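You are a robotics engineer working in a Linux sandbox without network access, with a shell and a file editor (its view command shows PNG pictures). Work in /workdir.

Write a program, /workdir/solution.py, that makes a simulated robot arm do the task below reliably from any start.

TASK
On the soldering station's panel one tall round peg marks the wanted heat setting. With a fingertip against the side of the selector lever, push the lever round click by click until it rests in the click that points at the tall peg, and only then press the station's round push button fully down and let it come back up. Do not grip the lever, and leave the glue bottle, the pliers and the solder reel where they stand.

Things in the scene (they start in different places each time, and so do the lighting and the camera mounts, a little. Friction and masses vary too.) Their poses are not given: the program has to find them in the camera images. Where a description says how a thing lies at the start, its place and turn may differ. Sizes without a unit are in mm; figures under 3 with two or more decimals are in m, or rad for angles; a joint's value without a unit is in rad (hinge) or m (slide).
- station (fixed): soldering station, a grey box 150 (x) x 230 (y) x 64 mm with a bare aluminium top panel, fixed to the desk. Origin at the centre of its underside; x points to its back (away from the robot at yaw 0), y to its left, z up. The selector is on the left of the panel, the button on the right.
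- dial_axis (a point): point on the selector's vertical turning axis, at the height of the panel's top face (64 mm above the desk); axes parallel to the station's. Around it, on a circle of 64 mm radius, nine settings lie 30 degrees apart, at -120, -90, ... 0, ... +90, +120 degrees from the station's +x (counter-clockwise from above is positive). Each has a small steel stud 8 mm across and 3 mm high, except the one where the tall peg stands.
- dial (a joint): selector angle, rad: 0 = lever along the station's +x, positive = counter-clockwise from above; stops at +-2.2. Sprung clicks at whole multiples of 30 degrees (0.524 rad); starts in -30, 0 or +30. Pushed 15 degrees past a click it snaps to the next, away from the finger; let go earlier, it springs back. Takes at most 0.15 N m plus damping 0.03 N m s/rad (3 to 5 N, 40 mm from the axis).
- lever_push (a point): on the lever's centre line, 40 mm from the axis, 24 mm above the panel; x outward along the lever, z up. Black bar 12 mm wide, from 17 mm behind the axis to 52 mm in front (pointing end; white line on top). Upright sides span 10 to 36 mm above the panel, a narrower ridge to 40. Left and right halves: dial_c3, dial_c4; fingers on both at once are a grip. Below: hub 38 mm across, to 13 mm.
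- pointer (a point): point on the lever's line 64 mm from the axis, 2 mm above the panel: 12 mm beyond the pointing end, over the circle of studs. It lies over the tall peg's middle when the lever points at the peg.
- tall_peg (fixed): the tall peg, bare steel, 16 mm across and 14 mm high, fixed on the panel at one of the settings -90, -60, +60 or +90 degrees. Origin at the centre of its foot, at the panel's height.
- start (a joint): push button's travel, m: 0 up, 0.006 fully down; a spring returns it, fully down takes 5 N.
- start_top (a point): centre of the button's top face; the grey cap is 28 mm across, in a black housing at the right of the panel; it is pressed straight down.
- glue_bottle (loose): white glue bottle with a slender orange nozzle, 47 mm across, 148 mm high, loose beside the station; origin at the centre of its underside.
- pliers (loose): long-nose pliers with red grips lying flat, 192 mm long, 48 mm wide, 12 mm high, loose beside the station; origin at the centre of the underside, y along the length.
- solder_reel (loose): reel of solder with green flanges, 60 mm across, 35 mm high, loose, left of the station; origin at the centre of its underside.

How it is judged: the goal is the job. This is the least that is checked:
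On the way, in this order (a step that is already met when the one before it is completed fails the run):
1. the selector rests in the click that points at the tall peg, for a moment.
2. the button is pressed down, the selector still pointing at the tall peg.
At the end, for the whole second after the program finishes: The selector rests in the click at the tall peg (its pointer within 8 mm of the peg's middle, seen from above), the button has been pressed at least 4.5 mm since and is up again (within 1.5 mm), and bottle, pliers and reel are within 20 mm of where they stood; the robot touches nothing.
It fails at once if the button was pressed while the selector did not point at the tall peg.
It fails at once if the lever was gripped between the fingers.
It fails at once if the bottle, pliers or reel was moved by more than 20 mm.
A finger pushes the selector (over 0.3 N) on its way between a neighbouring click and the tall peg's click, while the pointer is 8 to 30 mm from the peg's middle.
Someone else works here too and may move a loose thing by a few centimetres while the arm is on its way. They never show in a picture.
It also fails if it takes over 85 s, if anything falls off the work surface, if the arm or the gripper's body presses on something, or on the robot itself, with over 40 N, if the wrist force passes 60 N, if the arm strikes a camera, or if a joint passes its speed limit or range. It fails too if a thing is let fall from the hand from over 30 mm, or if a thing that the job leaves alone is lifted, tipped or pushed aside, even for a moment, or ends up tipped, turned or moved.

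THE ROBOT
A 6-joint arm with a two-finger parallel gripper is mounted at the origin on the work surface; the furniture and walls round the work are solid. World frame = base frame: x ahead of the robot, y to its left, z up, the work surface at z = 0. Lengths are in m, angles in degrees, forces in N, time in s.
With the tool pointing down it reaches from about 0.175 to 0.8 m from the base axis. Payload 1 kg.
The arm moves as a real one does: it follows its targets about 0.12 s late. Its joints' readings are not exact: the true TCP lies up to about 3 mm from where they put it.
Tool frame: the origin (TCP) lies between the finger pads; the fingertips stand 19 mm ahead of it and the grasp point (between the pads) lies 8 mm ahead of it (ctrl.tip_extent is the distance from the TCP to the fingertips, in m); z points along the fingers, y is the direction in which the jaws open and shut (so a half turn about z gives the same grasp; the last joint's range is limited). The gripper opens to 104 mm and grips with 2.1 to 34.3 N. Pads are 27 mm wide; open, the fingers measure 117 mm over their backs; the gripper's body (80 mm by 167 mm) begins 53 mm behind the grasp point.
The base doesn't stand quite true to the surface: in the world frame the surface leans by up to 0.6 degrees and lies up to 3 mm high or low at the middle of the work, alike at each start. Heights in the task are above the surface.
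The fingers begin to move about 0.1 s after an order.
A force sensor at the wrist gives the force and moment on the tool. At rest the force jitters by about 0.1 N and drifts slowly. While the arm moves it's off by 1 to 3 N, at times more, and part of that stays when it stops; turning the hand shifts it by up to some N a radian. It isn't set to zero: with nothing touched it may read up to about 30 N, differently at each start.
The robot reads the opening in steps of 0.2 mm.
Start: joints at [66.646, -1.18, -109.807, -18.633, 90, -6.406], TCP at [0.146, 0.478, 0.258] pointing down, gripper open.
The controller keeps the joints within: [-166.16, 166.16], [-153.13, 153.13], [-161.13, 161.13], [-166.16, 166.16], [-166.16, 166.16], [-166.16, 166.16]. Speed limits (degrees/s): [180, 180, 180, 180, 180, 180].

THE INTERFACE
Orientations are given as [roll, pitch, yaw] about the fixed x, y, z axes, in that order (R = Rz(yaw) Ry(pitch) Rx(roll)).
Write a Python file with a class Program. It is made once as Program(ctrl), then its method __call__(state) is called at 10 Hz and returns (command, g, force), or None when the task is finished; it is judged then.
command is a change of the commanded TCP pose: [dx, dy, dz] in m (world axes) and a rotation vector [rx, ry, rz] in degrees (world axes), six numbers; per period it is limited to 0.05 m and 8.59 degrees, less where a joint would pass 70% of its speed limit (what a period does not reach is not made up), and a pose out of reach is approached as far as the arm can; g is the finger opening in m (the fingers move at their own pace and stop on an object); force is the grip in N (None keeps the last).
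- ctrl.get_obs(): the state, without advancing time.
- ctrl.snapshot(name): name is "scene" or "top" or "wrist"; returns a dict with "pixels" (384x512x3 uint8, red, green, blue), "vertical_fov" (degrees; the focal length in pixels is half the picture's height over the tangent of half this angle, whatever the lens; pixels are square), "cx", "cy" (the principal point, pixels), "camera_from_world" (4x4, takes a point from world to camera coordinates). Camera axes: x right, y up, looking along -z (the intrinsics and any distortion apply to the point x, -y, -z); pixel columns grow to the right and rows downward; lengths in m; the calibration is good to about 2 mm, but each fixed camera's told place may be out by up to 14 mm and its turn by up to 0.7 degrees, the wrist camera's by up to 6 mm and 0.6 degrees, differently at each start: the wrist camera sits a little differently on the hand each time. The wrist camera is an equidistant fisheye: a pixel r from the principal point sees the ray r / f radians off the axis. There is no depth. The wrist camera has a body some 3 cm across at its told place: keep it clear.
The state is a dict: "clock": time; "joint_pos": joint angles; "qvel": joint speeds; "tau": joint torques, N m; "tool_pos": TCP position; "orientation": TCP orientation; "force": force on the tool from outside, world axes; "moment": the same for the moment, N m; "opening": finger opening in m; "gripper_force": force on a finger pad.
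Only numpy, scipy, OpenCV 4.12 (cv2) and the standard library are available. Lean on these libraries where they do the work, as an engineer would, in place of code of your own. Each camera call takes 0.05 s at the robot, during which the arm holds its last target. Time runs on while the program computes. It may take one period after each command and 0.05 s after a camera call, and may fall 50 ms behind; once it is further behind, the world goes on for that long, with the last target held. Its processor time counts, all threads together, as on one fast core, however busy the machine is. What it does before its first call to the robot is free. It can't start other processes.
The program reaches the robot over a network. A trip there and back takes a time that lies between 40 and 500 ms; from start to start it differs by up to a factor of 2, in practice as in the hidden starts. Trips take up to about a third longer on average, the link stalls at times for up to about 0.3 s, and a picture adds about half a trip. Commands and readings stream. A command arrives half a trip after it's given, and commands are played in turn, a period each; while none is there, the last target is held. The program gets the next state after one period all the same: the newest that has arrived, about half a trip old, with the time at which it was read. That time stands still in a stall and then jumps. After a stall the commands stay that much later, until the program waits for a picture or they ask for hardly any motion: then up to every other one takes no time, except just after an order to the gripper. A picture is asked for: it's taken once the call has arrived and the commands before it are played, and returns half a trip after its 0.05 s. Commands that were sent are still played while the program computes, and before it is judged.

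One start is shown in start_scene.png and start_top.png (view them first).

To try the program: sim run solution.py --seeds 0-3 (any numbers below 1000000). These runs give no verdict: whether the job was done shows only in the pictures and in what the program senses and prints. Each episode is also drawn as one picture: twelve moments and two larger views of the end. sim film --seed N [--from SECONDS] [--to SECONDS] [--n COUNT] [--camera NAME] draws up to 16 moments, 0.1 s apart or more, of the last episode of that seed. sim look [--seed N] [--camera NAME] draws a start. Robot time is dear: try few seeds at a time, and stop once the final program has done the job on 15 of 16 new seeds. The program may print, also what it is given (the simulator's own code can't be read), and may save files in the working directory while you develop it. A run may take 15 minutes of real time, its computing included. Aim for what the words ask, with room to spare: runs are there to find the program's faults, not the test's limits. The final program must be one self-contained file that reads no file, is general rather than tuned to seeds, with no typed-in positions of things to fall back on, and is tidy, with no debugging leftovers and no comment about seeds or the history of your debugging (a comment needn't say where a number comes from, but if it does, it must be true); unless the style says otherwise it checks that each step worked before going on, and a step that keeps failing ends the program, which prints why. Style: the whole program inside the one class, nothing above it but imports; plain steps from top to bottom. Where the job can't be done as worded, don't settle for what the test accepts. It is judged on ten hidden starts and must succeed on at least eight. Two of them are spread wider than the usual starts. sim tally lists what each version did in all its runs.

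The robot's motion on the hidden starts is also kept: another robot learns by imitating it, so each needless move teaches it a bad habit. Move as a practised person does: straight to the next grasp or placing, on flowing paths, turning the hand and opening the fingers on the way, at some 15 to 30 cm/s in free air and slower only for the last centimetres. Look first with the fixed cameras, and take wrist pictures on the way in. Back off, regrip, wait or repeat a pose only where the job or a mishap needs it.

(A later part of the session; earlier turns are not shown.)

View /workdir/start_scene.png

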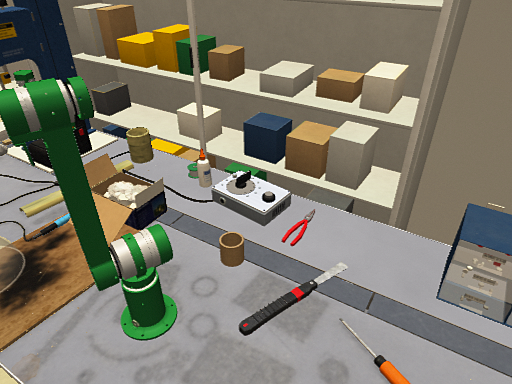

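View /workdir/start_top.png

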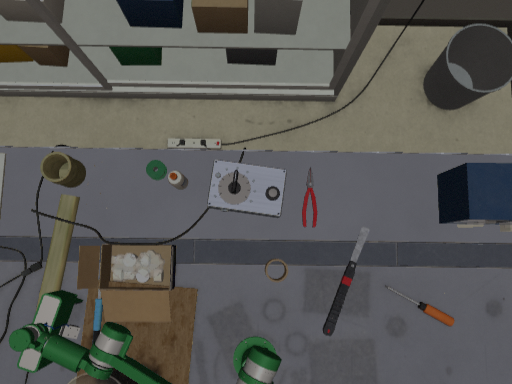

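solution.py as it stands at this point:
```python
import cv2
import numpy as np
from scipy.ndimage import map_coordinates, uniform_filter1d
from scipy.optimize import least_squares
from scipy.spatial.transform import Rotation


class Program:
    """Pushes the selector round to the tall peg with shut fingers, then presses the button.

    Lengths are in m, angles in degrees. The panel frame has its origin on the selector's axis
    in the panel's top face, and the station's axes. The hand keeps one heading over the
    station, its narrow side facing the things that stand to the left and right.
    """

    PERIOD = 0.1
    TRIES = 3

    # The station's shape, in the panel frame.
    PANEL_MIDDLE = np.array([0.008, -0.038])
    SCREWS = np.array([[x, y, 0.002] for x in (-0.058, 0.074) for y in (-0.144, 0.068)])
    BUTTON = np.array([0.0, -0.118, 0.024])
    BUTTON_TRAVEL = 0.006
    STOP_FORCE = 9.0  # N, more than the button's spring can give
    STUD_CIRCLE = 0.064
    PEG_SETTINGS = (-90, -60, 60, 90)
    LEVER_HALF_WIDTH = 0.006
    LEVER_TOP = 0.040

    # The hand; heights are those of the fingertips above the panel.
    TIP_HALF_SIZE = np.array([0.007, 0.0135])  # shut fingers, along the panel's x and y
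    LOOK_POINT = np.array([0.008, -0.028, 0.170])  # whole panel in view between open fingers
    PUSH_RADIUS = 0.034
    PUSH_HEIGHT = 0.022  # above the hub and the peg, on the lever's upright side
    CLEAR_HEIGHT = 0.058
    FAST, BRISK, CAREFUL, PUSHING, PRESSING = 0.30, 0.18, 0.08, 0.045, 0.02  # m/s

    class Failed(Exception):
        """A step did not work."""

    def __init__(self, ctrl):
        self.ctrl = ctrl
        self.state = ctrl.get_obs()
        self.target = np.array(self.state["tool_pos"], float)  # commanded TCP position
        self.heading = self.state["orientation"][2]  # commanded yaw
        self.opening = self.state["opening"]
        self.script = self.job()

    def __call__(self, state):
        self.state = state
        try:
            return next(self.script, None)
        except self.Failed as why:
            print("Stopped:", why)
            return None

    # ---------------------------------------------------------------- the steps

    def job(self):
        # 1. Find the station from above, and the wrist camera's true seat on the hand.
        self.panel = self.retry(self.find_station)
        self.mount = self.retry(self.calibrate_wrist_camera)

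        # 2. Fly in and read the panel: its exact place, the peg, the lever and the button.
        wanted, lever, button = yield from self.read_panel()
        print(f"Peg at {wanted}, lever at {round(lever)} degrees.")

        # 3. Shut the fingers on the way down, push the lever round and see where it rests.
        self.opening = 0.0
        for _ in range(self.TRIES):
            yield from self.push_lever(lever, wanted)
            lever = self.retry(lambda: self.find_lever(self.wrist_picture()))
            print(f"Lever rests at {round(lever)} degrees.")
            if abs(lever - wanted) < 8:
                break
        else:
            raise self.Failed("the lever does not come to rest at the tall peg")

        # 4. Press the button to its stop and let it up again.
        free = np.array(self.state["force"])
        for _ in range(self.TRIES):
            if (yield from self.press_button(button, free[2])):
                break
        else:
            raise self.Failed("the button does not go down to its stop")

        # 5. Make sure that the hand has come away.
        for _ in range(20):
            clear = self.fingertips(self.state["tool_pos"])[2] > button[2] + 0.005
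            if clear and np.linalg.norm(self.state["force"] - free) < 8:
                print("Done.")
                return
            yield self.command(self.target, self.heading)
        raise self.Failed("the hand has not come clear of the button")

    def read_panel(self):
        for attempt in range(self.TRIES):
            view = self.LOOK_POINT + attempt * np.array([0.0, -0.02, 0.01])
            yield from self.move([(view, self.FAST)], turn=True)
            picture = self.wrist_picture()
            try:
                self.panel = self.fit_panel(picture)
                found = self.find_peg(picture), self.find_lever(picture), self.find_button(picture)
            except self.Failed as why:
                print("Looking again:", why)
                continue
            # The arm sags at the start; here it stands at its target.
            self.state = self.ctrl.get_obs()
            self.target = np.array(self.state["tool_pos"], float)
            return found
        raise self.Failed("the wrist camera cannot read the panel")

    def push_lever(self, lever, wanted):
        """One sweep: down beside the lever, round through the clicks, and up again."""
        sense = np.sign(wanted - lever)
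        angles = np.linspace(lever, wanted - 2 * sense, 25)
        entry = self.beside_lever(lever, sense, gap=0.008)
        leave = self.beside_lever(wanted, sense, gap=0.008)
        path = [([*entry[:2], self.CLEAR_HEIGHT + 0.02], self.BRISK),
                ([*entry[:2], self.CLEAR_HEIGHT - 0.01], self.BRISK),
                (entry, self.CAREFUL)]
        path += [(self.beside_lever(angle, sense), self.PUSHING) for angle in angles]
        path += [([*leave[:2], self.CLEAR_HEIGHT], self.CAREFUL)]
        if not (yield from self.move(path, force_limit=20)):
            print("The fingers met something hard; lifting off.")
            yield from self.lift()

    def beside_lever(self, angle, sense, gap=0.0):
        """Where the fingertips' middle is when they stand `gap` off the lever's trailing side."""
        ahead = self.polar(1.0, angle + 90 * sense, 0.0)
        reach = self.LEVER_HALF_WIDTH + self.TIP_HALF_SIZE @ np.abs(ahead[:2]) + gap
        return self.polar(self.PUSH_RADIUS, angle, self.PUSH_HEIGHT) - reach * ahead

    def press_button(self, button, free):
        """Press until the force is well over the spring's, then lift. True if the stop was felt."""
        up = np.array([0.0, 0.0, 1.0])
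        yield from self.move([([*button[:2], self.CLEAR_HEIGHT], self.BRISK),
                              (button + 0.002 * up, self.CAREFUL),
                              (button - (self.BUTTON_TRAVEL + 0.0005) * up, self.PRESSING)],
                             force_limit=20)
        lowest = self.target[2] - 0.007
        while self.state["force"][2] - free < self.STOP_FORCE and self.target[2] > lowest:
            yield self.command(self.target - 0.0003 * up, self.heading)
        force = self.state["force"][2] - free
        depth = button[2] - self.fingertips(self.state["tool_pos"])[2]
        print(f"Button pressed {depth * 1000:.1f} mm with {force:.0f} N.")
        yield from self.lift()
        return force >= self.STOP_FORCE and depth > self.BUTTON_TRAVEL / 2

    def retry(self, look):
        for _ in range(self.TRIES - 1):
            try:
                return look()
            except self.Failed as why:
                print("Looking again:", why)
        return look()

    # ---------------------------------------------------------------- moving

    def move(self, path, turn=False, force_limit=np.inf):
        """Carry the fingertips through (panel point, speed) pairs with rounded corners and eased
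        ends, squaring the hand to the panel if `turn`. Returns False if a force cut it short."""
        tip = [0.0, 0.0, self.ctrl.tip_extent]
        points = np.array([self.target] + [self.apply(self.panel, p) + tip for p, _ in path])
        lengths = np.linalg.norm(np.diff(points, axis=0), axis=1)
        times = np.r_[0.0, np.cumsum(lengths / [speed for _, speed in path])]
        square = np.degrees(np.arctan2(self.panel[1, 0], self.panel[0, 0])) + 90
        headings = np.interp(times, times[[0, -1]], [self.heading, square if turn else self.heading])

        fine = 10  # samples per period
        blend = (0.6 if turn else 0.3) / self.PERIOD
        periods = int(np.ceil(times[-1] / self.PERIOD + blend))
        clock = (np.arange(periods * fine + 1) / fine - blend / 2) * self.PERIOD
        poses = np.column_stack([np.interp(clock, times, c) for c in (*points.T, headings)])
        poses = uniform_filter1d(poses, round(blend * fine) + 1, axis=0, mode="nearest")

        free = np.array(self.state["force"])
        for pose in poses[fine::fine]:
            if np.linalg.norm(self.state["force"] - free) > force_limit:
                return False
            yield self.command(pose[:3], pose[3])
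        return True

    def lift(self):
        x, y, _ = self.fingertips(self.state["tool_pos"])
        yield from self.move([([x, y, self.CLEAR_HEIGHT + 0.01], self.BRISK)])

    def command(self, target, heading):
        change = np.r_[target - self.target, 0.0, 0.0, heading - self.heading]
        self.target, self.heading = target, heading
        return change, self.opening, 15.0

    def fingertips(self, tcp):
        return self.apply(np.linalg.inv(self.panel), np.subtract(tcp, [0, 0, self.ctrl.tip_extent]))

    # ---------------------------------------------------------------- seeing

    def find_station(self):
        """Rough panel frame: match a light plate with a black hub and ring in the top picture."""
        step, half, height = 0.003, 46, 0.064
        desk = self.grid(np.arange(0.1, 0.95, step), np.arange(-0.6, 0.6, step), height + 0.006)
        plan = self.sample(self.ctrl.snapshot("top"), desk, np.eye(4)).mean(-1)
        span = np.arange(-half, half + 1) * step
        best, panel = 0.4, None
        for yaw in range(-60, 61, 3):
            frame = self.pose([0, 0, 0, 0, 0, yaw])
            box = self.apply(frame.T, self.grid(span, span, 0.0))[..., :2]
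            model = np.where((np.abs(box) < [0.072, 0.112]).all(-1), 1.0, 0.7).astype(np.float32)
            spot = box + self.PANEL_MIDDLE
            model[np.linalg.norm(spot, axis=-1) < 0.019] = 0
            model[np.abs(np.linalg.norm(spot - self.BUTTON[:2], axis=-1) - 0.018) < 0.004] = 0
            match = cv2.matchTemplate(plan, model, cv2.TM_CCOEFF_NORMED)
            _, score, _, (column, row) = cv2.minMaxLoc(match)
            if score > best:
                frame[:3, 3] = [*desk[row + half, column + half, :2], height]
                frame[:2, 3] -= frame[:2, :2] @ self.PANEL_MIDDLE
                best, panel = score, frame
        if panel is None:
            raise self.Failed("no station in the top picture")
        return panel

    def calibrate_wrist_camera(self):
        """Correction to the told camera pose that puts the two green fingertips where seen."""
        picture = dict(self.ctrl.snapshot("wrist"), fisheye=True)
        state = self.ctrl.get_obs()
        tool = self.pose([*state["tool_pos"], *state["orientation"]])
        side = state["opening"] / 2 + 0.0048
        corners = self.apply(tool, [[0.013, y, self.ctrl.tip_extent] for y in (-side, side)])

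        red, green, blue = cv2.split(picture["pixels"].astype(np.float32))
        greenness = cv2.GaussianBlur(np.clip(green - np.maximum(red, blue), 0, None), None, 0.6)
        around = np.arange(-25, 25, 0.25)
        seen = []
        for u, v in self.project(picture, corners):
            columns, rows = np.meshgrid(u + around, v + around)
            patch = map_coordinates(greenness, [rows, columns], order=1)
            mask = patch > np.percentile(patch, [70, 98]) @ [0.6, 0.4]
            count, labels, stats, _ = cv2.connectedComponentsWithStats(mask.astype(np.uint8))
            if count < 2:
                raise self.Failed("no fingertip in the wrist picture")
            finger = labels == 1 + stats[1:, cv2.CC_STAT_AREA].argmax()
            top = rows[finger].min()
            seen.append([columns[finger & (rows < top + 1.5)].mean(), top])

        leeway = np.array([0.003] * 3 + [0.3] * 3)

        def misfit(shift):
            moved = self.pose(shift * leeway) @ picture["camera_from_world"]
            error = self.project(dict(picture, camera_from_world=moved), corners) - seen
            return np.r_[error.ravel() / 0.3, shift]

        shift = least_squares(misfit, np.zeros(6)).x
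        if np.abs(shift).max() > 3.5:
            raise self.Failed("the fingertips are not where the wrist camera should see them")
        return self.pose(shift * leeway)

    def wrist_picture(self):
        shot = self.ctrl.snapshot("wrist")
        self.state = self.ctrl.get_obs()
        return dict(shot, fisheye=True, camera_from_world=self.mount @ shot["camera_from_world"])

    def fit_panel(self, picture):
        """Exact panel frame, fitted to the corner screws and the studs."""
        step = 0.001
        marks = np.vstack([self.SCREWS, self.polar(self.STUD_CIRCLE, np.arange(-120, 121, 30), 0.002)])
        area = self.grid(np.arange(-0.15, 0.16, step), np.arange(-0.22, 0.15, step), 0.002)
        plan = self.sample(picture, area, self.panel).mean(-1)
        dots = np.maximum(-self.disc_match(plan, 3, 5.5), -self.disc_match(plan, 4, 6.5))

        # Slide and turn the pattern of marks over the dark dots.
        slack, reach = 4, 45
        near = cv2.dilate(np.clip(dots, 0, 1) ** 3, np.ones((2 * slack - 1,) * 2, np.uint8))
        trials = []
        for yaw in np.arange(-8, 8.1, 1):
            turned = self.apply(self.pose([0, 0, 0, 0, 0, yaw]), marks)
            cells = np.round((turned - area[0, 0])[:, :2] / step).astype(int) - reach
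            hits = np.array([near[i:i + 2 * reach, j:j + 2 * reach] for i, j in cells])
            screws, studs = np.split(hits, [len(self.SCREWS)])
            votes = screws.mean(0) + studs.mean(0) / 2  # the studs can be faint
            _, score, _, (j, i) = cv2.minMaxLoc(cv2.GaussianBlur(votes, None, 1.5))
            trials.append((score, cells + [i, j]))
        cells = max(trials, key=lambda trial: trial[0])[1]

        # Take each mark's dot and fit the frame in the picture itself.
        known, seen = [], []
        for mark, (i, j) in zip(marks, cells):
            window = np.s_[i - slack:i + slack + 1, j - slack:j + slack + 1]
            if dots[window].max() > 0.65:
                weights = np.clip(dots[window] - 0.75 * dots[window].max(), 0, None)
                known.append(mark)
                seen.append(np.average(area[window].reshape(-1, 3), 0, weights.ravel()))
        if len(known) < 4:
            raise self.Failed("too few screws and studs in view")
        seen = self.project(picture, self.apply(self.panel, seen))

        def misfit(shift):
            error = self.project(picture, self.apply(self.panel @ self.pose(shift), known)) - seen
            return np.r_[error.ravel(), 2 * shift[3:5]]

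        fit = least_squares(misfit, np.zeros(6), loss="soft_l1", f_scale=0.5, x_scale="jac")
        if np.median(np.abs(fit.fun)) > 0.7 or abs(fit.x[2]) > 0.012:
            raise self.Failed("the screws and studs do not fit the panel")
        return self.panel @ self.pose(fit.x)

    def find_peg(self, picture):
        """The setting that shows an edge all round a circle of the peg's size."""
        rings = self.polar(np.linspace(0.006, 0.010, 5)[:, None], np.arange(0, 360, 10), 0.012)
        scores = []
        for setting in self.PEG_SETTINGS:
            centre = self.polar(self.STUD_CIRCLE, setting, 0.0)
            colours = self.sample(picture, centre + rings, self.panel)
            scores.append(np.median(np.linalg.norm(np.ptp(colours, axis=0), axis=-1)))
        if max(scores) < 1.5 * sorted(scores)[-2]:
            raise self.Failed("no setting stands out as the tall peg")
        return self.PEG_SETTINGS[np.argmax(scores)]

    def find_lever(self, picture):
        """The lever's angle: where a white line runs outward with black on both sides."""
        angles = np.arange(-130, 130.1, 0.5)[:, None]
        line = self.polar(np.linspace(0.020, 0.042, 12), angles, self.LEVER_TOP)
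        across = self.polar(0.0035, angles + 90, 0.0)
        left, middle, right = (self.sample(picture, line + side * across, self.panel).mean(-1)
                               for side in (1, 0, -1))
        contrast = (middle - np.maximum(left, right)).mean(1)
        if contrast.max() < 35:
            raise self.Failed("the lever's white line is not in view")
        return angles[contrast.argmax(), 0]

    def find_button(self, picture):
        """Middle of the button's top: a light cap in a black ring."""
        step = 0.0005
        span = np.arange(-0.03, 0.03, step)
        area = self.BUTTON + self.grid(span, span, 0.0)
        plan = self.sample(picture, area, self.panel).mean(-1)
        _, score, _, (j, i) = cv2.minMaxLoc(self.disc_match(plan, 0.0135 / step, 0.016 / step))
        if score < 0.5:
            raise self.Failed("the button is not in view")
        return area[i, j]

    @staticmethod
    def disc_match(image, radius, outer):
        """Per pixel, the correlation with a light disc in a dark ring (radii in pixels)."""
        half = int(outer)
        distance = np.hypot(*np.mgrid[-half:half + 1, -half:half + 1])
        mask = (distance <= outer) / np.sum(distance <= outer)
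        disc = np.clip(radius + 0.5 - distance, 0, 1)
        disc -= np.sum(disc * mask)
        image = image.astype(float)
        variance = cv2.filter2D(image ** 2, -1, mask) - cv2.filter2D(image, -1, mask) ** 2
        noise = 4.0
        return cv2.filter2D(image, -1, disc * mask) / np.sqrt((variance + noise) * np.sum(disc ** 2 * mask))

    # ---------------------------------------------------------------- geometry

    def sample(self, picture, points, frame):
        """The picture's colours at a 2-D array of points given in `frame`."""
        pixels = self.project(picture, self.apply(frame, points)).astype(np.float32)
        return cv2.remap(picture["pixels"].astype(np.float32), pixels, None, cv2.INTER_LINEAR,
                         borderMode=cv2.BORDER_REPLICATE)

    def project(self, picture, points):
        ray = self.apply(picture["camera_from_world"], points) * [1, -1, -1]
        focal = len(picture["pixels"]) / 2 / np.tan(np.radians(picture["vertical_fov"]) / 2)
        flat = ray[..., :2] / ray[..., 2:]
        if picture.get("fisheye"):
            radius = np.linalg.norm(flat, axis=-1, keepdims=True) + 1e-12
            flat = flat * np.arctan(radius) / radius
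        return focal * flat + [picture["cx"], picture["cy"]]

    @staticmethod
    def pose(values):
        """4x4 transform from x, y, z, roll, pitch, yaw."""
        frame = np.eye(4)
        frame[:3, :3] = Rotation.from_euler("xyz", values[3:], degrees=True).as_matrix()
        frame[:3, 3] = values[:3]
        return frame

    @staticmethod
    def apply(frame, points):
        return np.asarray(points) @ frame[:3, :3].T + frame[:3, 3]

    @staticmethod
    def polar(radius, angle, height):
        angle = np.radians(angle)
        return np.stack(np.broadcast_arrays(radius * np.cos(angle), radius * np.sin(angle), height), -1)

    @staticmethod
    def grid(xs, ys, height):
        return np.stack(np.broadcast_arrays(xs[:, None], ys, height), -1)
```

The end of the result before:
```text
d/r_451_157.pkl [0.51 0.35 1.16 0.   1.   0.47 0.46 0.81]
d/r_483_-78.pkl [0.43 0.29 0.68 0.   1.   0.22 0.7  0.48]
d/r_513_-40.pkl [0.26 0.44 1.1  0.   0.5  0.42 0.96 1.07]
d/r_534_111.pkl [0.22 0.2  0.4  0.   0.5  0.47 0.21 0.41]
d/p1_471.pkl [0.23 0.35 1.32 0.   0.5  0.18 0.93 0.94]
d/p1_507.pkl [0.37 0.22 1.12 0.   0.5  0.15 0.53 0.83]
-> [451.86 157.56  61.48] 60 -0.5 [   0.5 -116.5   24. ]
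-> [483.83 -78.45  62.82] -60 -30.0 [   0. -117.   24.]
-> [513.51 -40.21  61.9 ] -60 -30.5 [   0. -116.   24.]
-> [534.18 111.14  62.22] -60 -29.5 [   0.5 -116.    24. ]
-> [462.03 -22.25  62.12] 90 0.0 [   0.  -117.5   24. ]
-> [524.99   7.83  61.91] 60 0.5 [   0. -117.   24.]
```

```bash
cd /workdir; python3 - <<'E'
s=open('solution.py').read()
s=s.replace("# The arm sags at the start; here it stands at its target.","# The first reading lay a little off the commanded pose; now the arm stands on it.")
s=s.replace('''        side = state["opening"] / 2 + 0.0048
        corners = self.apply(tool, [[0.013, y, self.ctrl.tip_extent] for y in (-side, side)])
''','''        x, y = self.GREEN_TIP + [0.0, state["opening"] / 2]
        corners = self.apply(tool, [[x, side * y, self.ctrl.tip_extent] for side in (-1, 1)])
''')
s=s.replace("    LOOK_POINT =","    GREEN_TIP = np.array([0.013, 0.0048])  # a finger's corner: tool x, and behind the pad's face\n    LOOK_POINT =")
open('solution.py','w').write(s)
E
cat > ends.py <<'E'
import sys,cv2,numpy as np,re
I=[]
for sd,f in re.findall(r'seed (\d+) drawn, picture: (\S+)',open(sys.argv[1]).read()):
    im=cv2.imread(f)[675:]; a=cv2.resize(im[:,:600],(400,300)); b=cv2.resize(im[150:300,730:1080],(700,300),interpolation=2); cv2.putText(b,sd,(5,25),0,.8,(0,255,255),2); I.append(np.hstack([a[:,80:320],b]))
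if len(I)%2:I.append(0*I[0])
cv2.imwrite('m.png',np.vstack([np.hstack(I[i:i+2]) for i in range(0,len(I),2)]))
E
sim run solution.py --seeds 100-105 | tee o.txt; python3 ends.py o.txt
```

View /workdir/m.png

```text
seed 100: ran (11.08 s, 0.15 s of it while the program computed)
  peaks (forces smoothed over 0.04 s; joint_speed as a share of its limit): {'wrist_N': 18.42, 'joint_speed': 0.33}
  printed:
    Peg at -60, lever at -30 degrees.
    Lever rests at -61 degrees.
    Button pressed 5.3 mm with 10 N.
    Done.
seed 101: ran (10.68 s, 0.15 s of it while the program computed)
  peaks (forces smoothed over 0.04 s; joint_speed as a share of its limit): {'wrist_N': 17.61, 'joint_speed': 0.31}
  printed:
    Peg at -60, lever at -30 degrees.
    Lever rests at -61 degrees.
    Button pressed 6.0 mm with 11 N.
    Done.
seed 102: ran (10.91 s, 0.16 s of it while the program computed)
  peaks (forces smoothed over 0.04 s; joint_speed as a share of its limit): {'wrist_N': 16.79, 'joint_speed': 0.28}
  printed:
    Peg at -60, lever at 0 degrees.
    Lever rests at -61 degrees.
    Button pressed 5.8 mm with 9 N.
    Done.
seed 103: ran (12.01 s, 0.15 s of it while the program computed)
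  peaks (forces smoothed over 0.04 s; joint_speed as a share of its limit): {'wrist_N': 21.06, 'joint_speed': 0.26}
  printed:
    Peg at -90, lever at -30 degrees.
    Lever rests at -90 degrees.
    Button pressed 6.3 mm with 10 N.
    Done.
seed 104: ran (11.82 s, 0.12 s of it while the program computed)
  peaks (forces smoothed over 0.04 s; joint_speed as a share of its limit): {'wrist_N': 18.44, 'joint_speed': 0.25}
  printed:
    Peg at -60, lever at 30 degrees.
    Lever rests at -62 degrees.
    Button pressed 5.6 mm with 10 N.
    Done.
seed 105: ran (10.95 s, 0.14 s of it while the program computed)
  peaks (forces smoothed over 0.04 s; joint_speed as a share of its limit): {'wrist_N': 20.51, 'joint_speed': 0.22}
  printed:
    Peg at -60, lever at -30 degrees.
    Lever rests at -61 degrees.
    Button pressed 5.6 mm with 11 N.
    Done.
seed 100 drawn, picture: /workdir/pics/film_14_100.png
seed 101 drawn, picture: /workdir/pics/film_14_101.png
seed 102 drawn, picture: /workdir/pics/film_14_102.png
seed 103 drawn, picture: /workdir/pics/film_14_103.png
seed 104 drawn, picture: /workdir/pics/film_14_104.png
seed 105 drawn, picture: /workdir/pics/film_14_105.png
6 run
```

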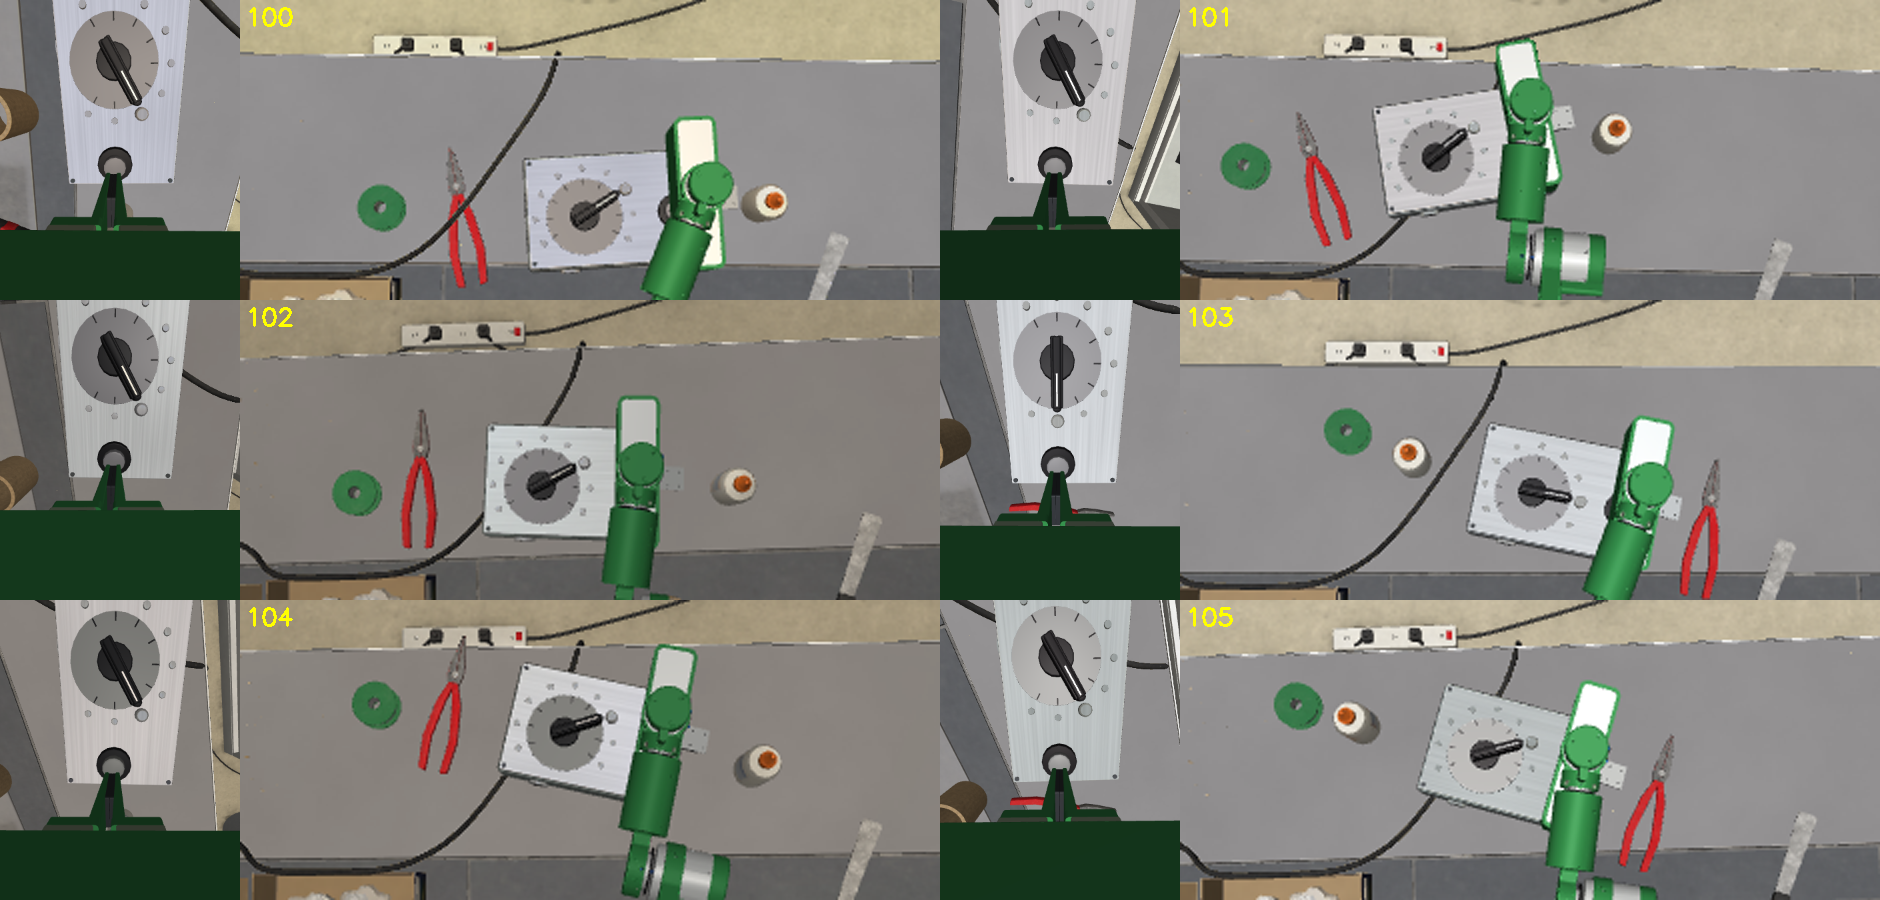

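```bash
cd /workdir; for c in scene top; do sim film --seed 100 --from 0 --to 9.3 --n 2 --camera $c; done | tee f.txt; python3 -c "
import cv2,re,numpy as np
I=[cv2.imread(f) for f in re.findall(r'/\S+png',open('f.txt').read())]; print([i.shape for i in I]); cv2.imwrite('m.png',cv2.resize(np.vstack(I),None,fx=1.6,fy=1.6,interpolation=2))"
```

View /workdir/m.png

```text
picture: /workdir/pics/part_0_100.png
picture: /workdir/pics/part_1_100.png
[(450, 1200, 3), (450, 1200, 3)]
```

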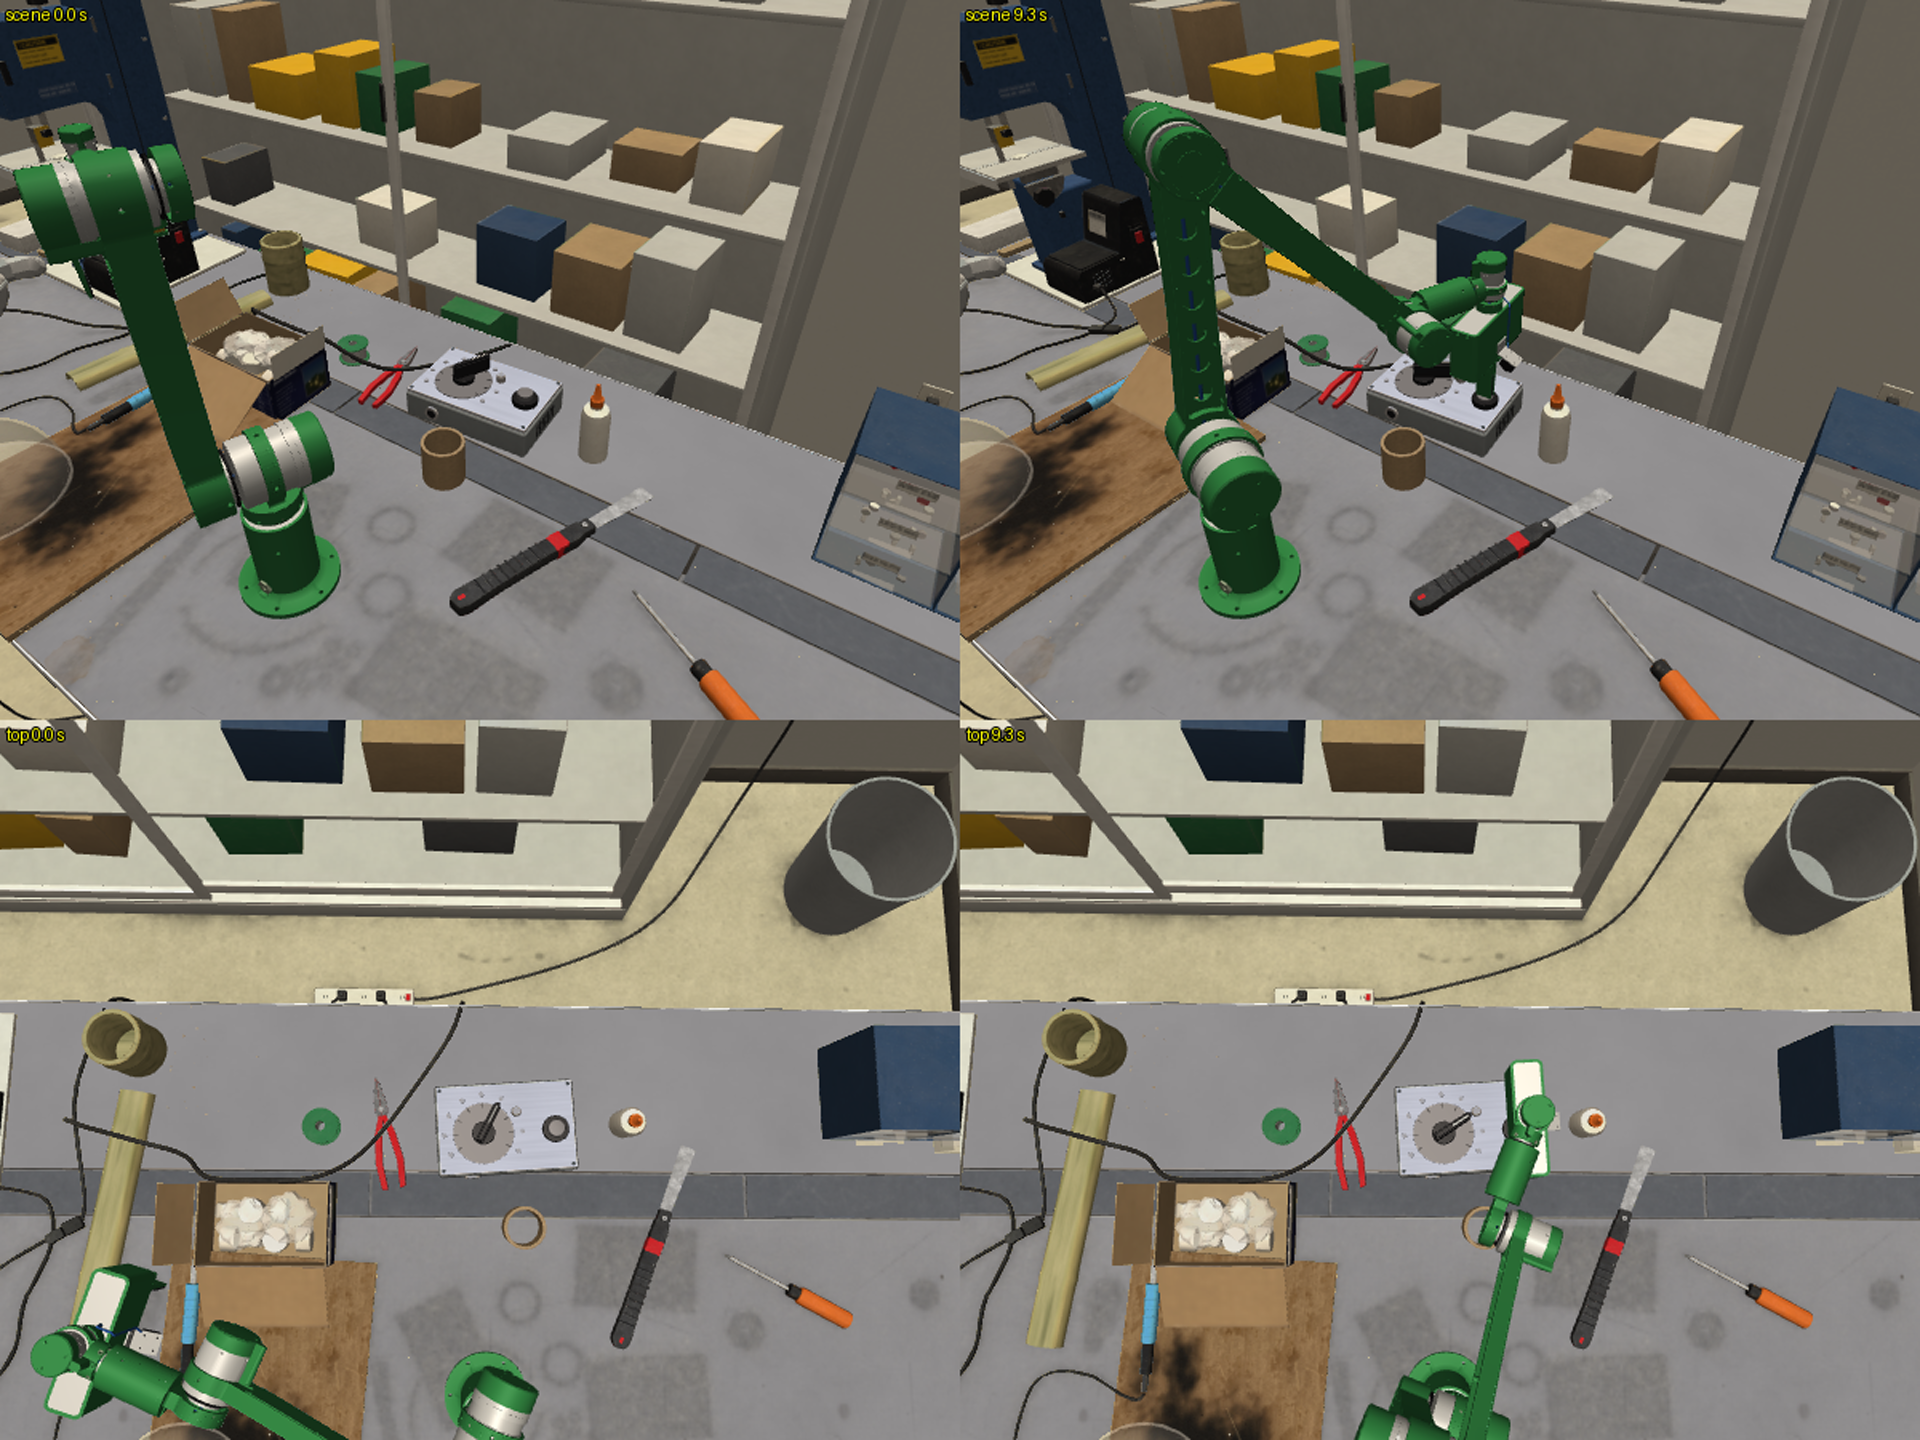

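```bash
cd /workdir; (sim run solution.py --seeds 106-110; sim run solution.py --seeds 111-115) > o.txt; grep -v drawn o.txt; python3 ends.py o.txt
```

View /workdir/m.png

```text
seed 106: ran (14.01 s, 0.14 s of it while the program computed)
  peaks (forces smoothed over 0.04 s; joint_speed as a share of its limit): {'wrist_N': 17.67, 'joint_speed': 0.3}
  printed:
    Peg at -90, lever at 30 degrees.
    Lever rests at -88 degrees.
    Button pressed 5.8 mm with 9 N.
    Done.
seed 107: ran (11.47 s, 0.14 s of it while the program computed)
  peaks (forces smoothed over 0.04 s; joint_speed as a share of its limit): {'wrist_N': 16.44, 'joint_speed': 0.32}
  printed:
    Peg at -90, lever at -30 degrees.
    Lever rests at -90 degrees.
    Button pressed 5.4 mm with 9 N.
    Done.
seed 108: ran (11.43 s, 0.14 s of it while the program computed)
  peaks (forces smoothed over 0.04 s; joint_speed as a share of its limit): {'wrist_N': 16.49, 'joint_speed': 0.3}
  printed:
    Peg at 60, lever at 30 degrees.
    Lever rests at 60 degrees.
    Button pressed 5.4 mm with 9 N.
    Done.
seed 109: ran (11.16 s, 0.15 s of it while the program computed)
  peaks (forces smoothed over 0.04 s; joint_speed as a share of its limit): {'wrist_N': 18.51, 'joint_speed': 0.26}
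  printed:
    Peg at -60, lever at -30 degrees.
    Lever rests at -61 degrees.
    Button pressed 5.8 mm with 9 N.
    Done.
seed 110: ran (12.68 s, 0.15 s of it while the program computed)
  peaks (forces smoothed over 0.04 s; joint_speed as a share of its limit): {'wrist_N': 16.96, 'joint_speed': 0.3}
  printed:
    Peg at -90, lever at 30 degrees.
    Lever rests at -90 degrees.
    Button pressed 5.8 mm with 10 N.
    Done.
5 run
seed 111: ran (12.57 s, 0.14 s of it while the program computed)
  peaks (forces smoothed over 0.04 s; joint_speed as a share of its limit): {'wrist_N': 21.83, 'joint_speed': 0.3}
  printed:
    Peg at 90, lever at 30 degrees.
    Lever rests at 91 degrees.
    Button pressed 6.2 mm with 11 N.
    Done.
seed 112: ran (11.98 s, 0.16 s of it while the program computed)
  peaks (forces smoothed over 0.04 s; joint_speed as a share of its limit): {'wrist_N': 17.8, 'joint_speed': 0.31}
  printed:
    Peg at -60, lever at 0 degrees.
    Lever rests at -60 degrees.
    Button pressed 5.4 mm with 9 N.
    Done.
seed 113: ran (11.58 s, 0.17 s of it while the program computed)
  peaks (forces smoothed over 0.04 s; joint_speed as a share of its limit): {'wrist_N': 16.99, 'joint_speed': 0.25}
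  printed:
    Peg at 90, lever at 30 degrees.
    Lever rests at 94 degrees.
    Button pressed 6.0 mm with 9 N.
    Done.
seed 114: ran (11.47 s, 0.16 s of it while the program computed)
  peaks (forces smoothed over 0.04 s; joint_speed as a share of its limit): {'wrist_N': 18.96, 'joint_speed': 0.28}
  printed:
    Peg at -60, lever at 29 degrees.
    Lever rests at -62 degrees.
    Button pressed 4.8 mm with 12 N.
    Done.
seed 115: ran (11.07 s, 0.15 s of it while the program computed)
  peaks (forces smoothed over 0.04 s; joint_speed as a share of its limit): {'wrist_N': 15.13, 'joint_speed': 0.35}
  printed:
    Peg at -60, lever at 0 degrees.
    Lever rests at -60 degrees.
    Button pressed 5.2 mm with 10 N.
    Done.
5 run
```

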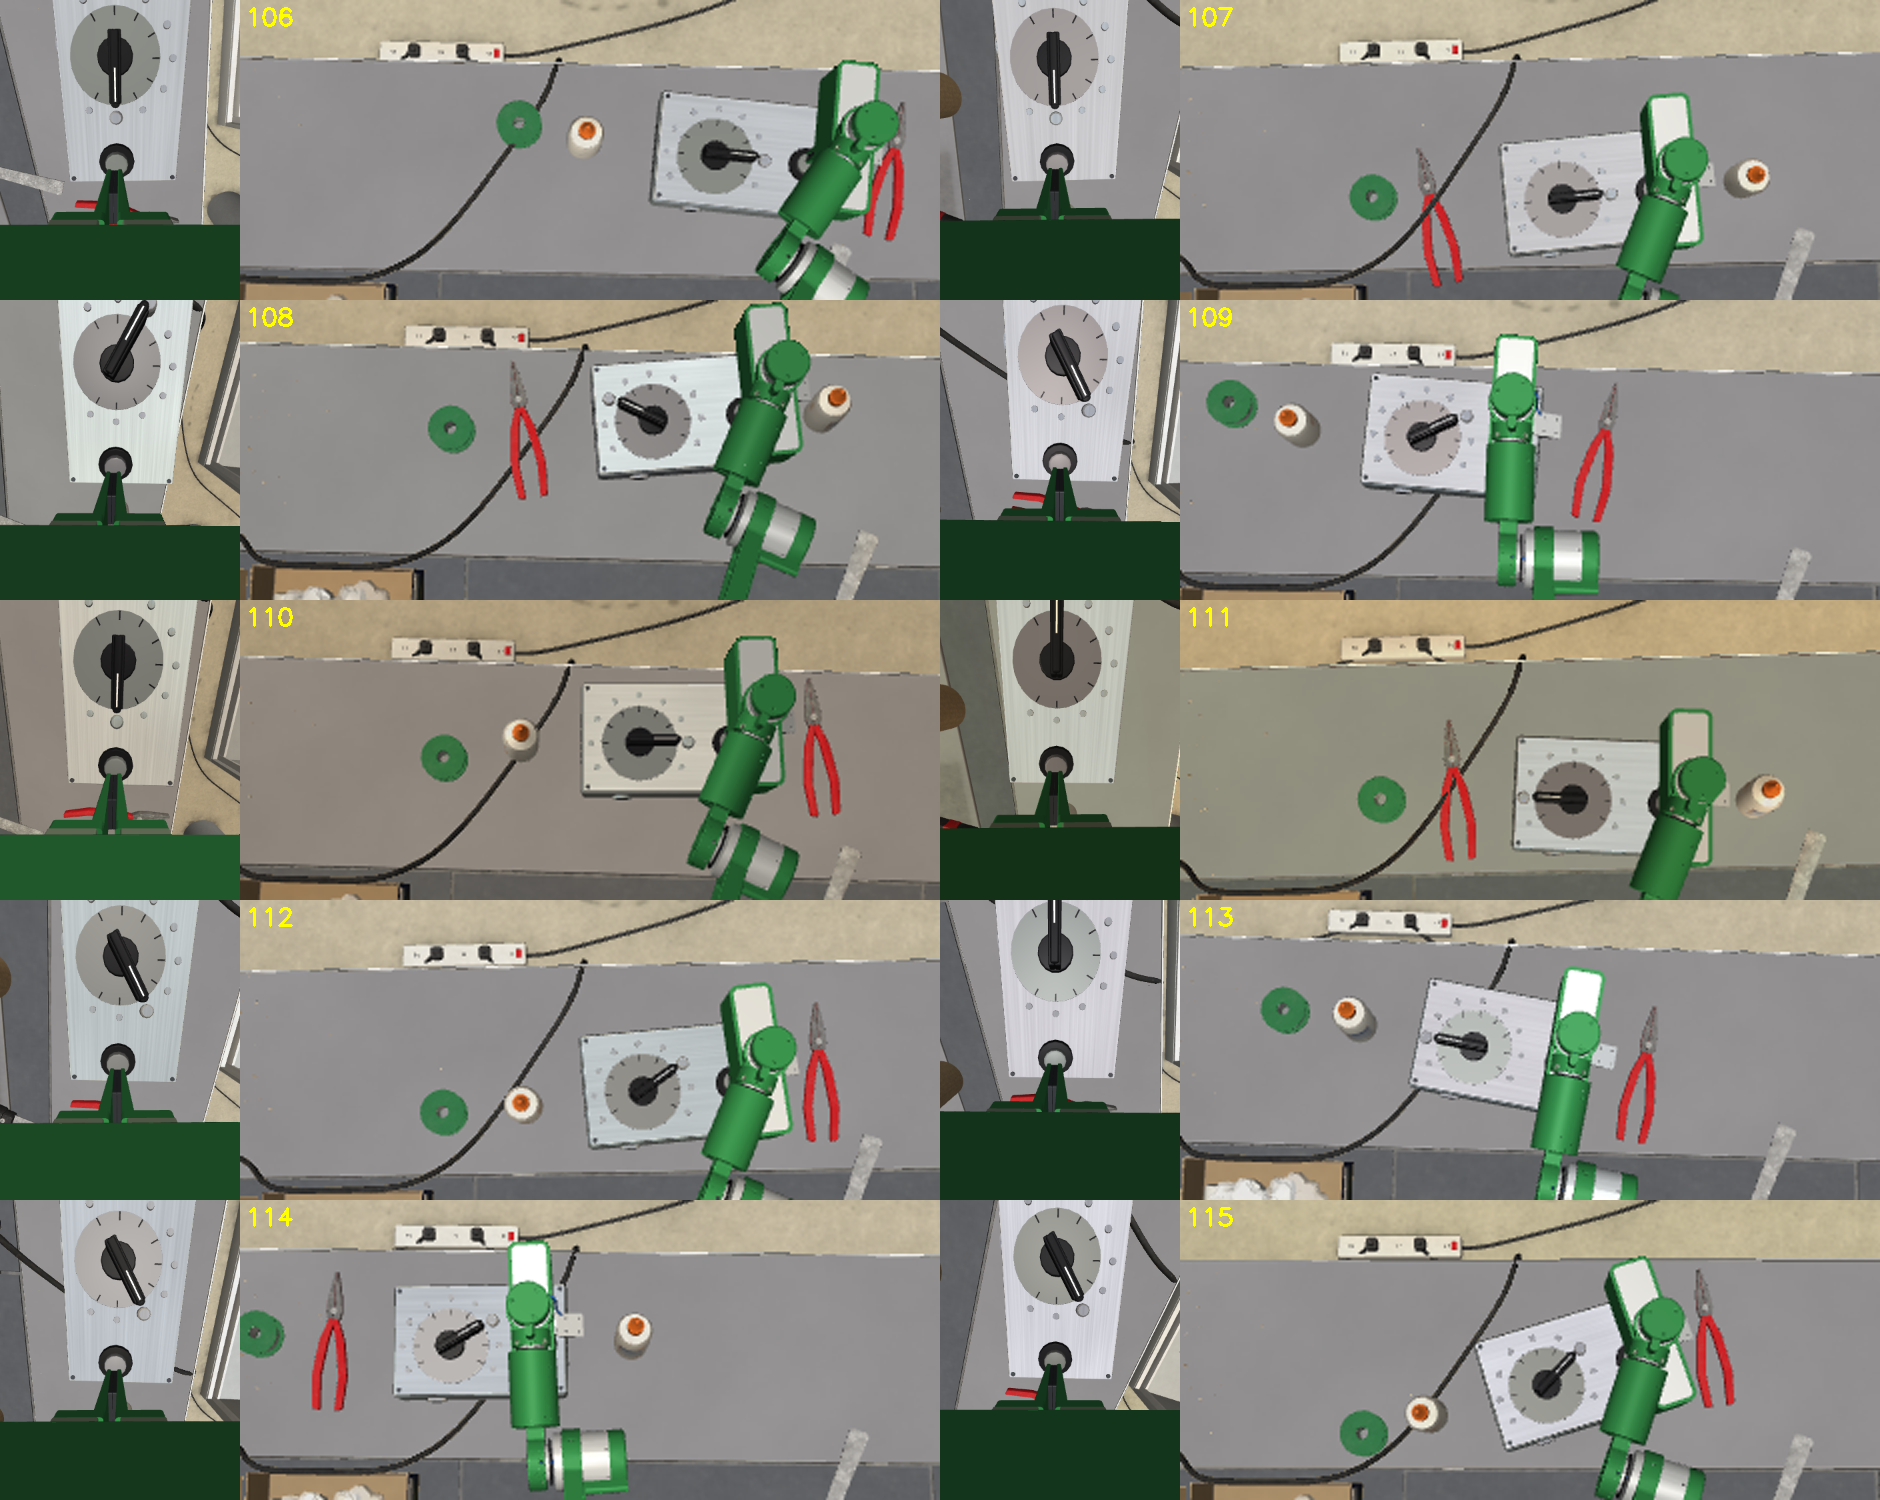

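```bash
cd /workdir; for s in $(seq 100 115); do sim film --seed $s --n 2 --camera top; done > f.txt; python3 -c "
import cv2,re,numpy as np
I=[]
for f in re.findall(r'/\S+png',open('f.txt').read()):
    im=cv2.imread(f); a,b=im[:,:600],im[:,600:]; d=cv2.absdiff(a,b).max(-1)>25; o=a.copy(); o[d]=(255,0,255); o=o[150:300,110:490].copy(); o[:16,:80]=b[:16,:80]; I.append(o)
cv2.imwrite('m.png',np.vstack([np.hstack(I[i:i+4]) for i in range(0,16,4)]))"; sim tally; sed -n 1,150p solution.py
```

View /workdir/m.png

```text
version 1, p0.py: 1 runs, on seeds 0; peak wrist force 0 N, highest fall 0 mm, largest shift of a thing to be left alone 0 mm
version 2, p1.py: 2 runs, on seeds 4-5; peak wrist force 1 N, highest fall 0 mm, largest shift of a thing to be left alone 1 mm
version 3, dbg.py: 1 runs, on seeds 5; peak wrist force 17 N, highest fall 0 mm, largest shift of a thing to be left alone 0 mm
version 4, dbg.py: 4 runs, on seeds 0-3; peak wrist force 24 N, highest fall 0 mm, largest shift of a thing to be left alone 0 mm
version 5, solution.py as it stands: 16 runs, on seeds 100-115; peak wrist force 22 N, highest fall 0 mm, largest shift of a thing to be left alone 0 mm
import cv2
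import numpy as np
from scipy.ndimage import map_coordinates, uniform_filter1d
from scipy.optimize import least_squares
from scipy.spatial.transform import Rotation


class Program:
    """Pushes the selector round to the tall peg with shut fingers, then presses the button.

    Lengths are in m, angles in degrees. The panel frame has its origin on the selector's axis
    in the panel's top face, and the station's axes. The hand keeps one heading over the
    station, its narrow side facing the things that stand to the left and right.
    """

    PERIOD = 0.1
    TRIES = 3

    # The station's shape, in the panel frame.
    PANEL_MIDDLE = np.array([0.008, -0.038])
    SCREWS = np.array([[x, y, 0.002] for x in (-0.058, 0.074) for y in (-0.144, 0.068)])
    BUTTON = np.array([0.0, -0.118, 0.024])
    BUTTON_TRAVEL = 0.006
    STOP_FORCE = 9.0  # N, more than the button's spring can give
    STUD_CIRCLE = 0.064
    PEG_SETTINGS = (-90, -60, 60, 90)
    LEVER_HALF_WIDTH = 0.006
    LEVER_TOP = 0.040

    # The hand; heights are those of the fingertips above the panel.
    TIP_HALF_SIZE = np.array([0.007, 0.0135])  # shut fingers, along the panel's x and y
    GREEN_TIP = np.array([0.013, 0.0048])  # a finger's corner: tool x, and behind the pad's face
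    LOOK_POINT = np.array([0.008, -0.028, 0.170])  # whole panel in view between open fingers
    PUSH_RADIUS = 0.034
    PUSH_HEIGHT = 0.022  # above the hub and the peg, on the lever's upright side
    CLEAR_HEIGHT = 0.058
    FAST, BRISK, CAREFUL, PUSHING, PRESSING = 0.30, 0.18, 0.08, 0.045, 0.02  # m/s

    class Failed(Exception):
        """A step did not work."""

    def __init__(self, ctrl):
        self.ctrl = ctrl
        self.state = ctrl.get_obs()
        self.target = np.array(self.state["tool_pos"], float)  # commanded TCP position
        self.heading = self.state["orientation"][2]  # commanded yaw
        self.opening = self.state["opening"]
        self.script = self.job()

    def __call__(self, state):
        self.state = state
        try:
            return next(self.script, None)
        except self.Failed as why:
            print("Stopped:", why)
            return None

    # ---------------------------------------------------------------- the steps

    def job(self):
        # 1. Find the station from above, and the wrist camera's true seat on the hand.
        self.panel = self.retry(self.find_station)
        self.mount = self.retry(self.calibrate_wrist_camera)

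        # 2. Fly in and read the panel: its exact place, the peg, the lever and the button.
        wanted, lever, button = yield from self.read_panel()
        print(f"Peg at {wanted}, lever at {round(lever)} degrees.")

        # 3. Shut the fingers on the way down, push the lever round and see where it rests.
        self.opening = 0.0
        for _ in range(self.TRIES):
            yield from self.push_lever(lever, wanted)
            lever = self.retry(lambda: self.find_lever(self.wrist_picture()))
            print(f"Lever rests at {round(lever)} degrees.")
            if abs(lever - wanted) < 8:
                break
        else:
            raise self.Failed("the lever does not come to rest at the tall peg")

        # 4. Press the button to its stop and let it up again.
        free = np.array(self.state["force"])
        for _ in range(self.TRIES):
            if (yield from self.press_button(button, free[2])):
                break
        else:
            raise self.Failed("the button does not go down to its stop")

        # 5. Make sure that the hand has come away.
        for _ in range(20):
            clear = self.fingertips(self.state["tool_pos"])[2] > button[2] + 0.005
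            if clear and np.linalg.norm(self.state["force"] - free) < 8:
                print("Done.")
                return
            yield self.command(self.target, self.heading)
        raise self.Failed("the hand has not come clear of the button")

    def read_panel(self):
        for attempt in range(self.TRIES):
            view = self.LOOK_POINT + attempt * np.array([0.0, -0.02, 0.01])
            yield from self.move([(view, self.FAST)], turn=True)
            picture = self.wrist_picture()
            try:
                self.panel = self.fit_panel(picture)
                found = self.find_peg(picture), self.find_lever(picture), self.find_button(picture)
            except self.Failed as why:
                print("Looking again:", why)
                continue
            # The first reading lay a little off the commanded pose; now the arm stands on it.
            self.state = self.ctrl.get_obs()
            self.target = np.array(self.state["tool_pos"], float)
            return found
        raise self.Failed("the wrist camera cannot read the panel")

    def push_lever(self, lever, wanted):
        """One sweep: down beside the lever, round through the clicks, and up again."""
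        sense = np.sign(wanted - lever)
        angles = np.linspace(lever, wanted - 2 * sense, 25)
        entry = self.beside_lever(lever, sense, gap=0.008)
        leave = self.beside_lever(wanted, sense, gap=0.008)
        path = [([*entry[:2], self.CLEAR_HEIGHT + 0.02], self.BRISK),
                ([*entry[:2], self.CLEAR_HEIGHT - 0.01], self.BRISK),
                (entry, self.CAREFUL)]
        path += [(self.beside_lever(angle, sense), self.PUSHING) for angle in angles]
        path += [([*leave[:2], self.CLEAR_HEIGHT], self.CAREFUL)]
        if not (yield from self.move(path, force_limit=20)):
            print("The fingers met something hard; lifting off.")
            yield from self.lift()

    def beside_lever(self, angle, sense, gap=0.0):
        """Where the fingertips' middle is when they stand `gap` off the lever's trailing side."""
        ahead = self.polar(1.0, angle + 90 * sense, 0.0)
        reach = self.LEVER_HALF_WIDTH + self.TIP_HALF_SIZE @ np.abs(ahead[:2]) + gap
        return self.polar(self.PUSH_RADIUS, angle, self.PUSH_HEIGHT) - reach * ahead

    def press_button(self, button, free):
        """Press until the force is well over the spring's, then lift. True if the stop was felt."""
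        up = np.array([0.0, 0.0, 1.0])
        yield from self.move([([*button[:2], self.CLEAR_HEIGHT], self.BRISK),
                              (button + 0.002 * up, self.CAREFUL),
                              (button - (self.BUTTON_TRAVEL + 0.0005) * up, self.PRESSING)],
                             force_limit=20)
        lowest = self.target[2] - 0.007
        while self.state["force"][2] - free < self.STOP_FORCE and self.target[2] > lowest:
            yield self.command(self.target - 0.0003 * up, self.heading)
        force = self.state["force"][2] - free
        depth = button[2] - self.fingertips(self.state["tool_pos"])[2]
        print(f"Button pressed {depth * 1000:.1f} mm with {force:.0f} N.")
        yield from self.lift()
        return force >= self.STOP_FORCE and depth > self.BUTTON_TRAVEL / 2
```

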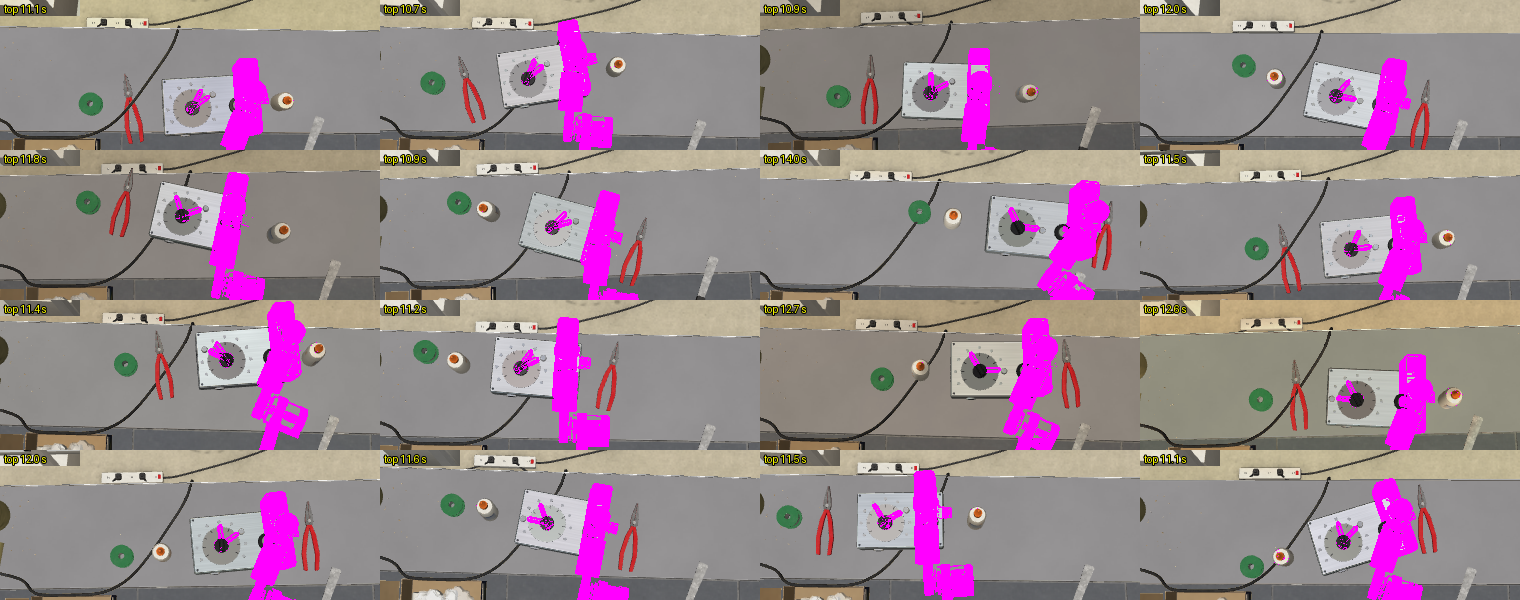

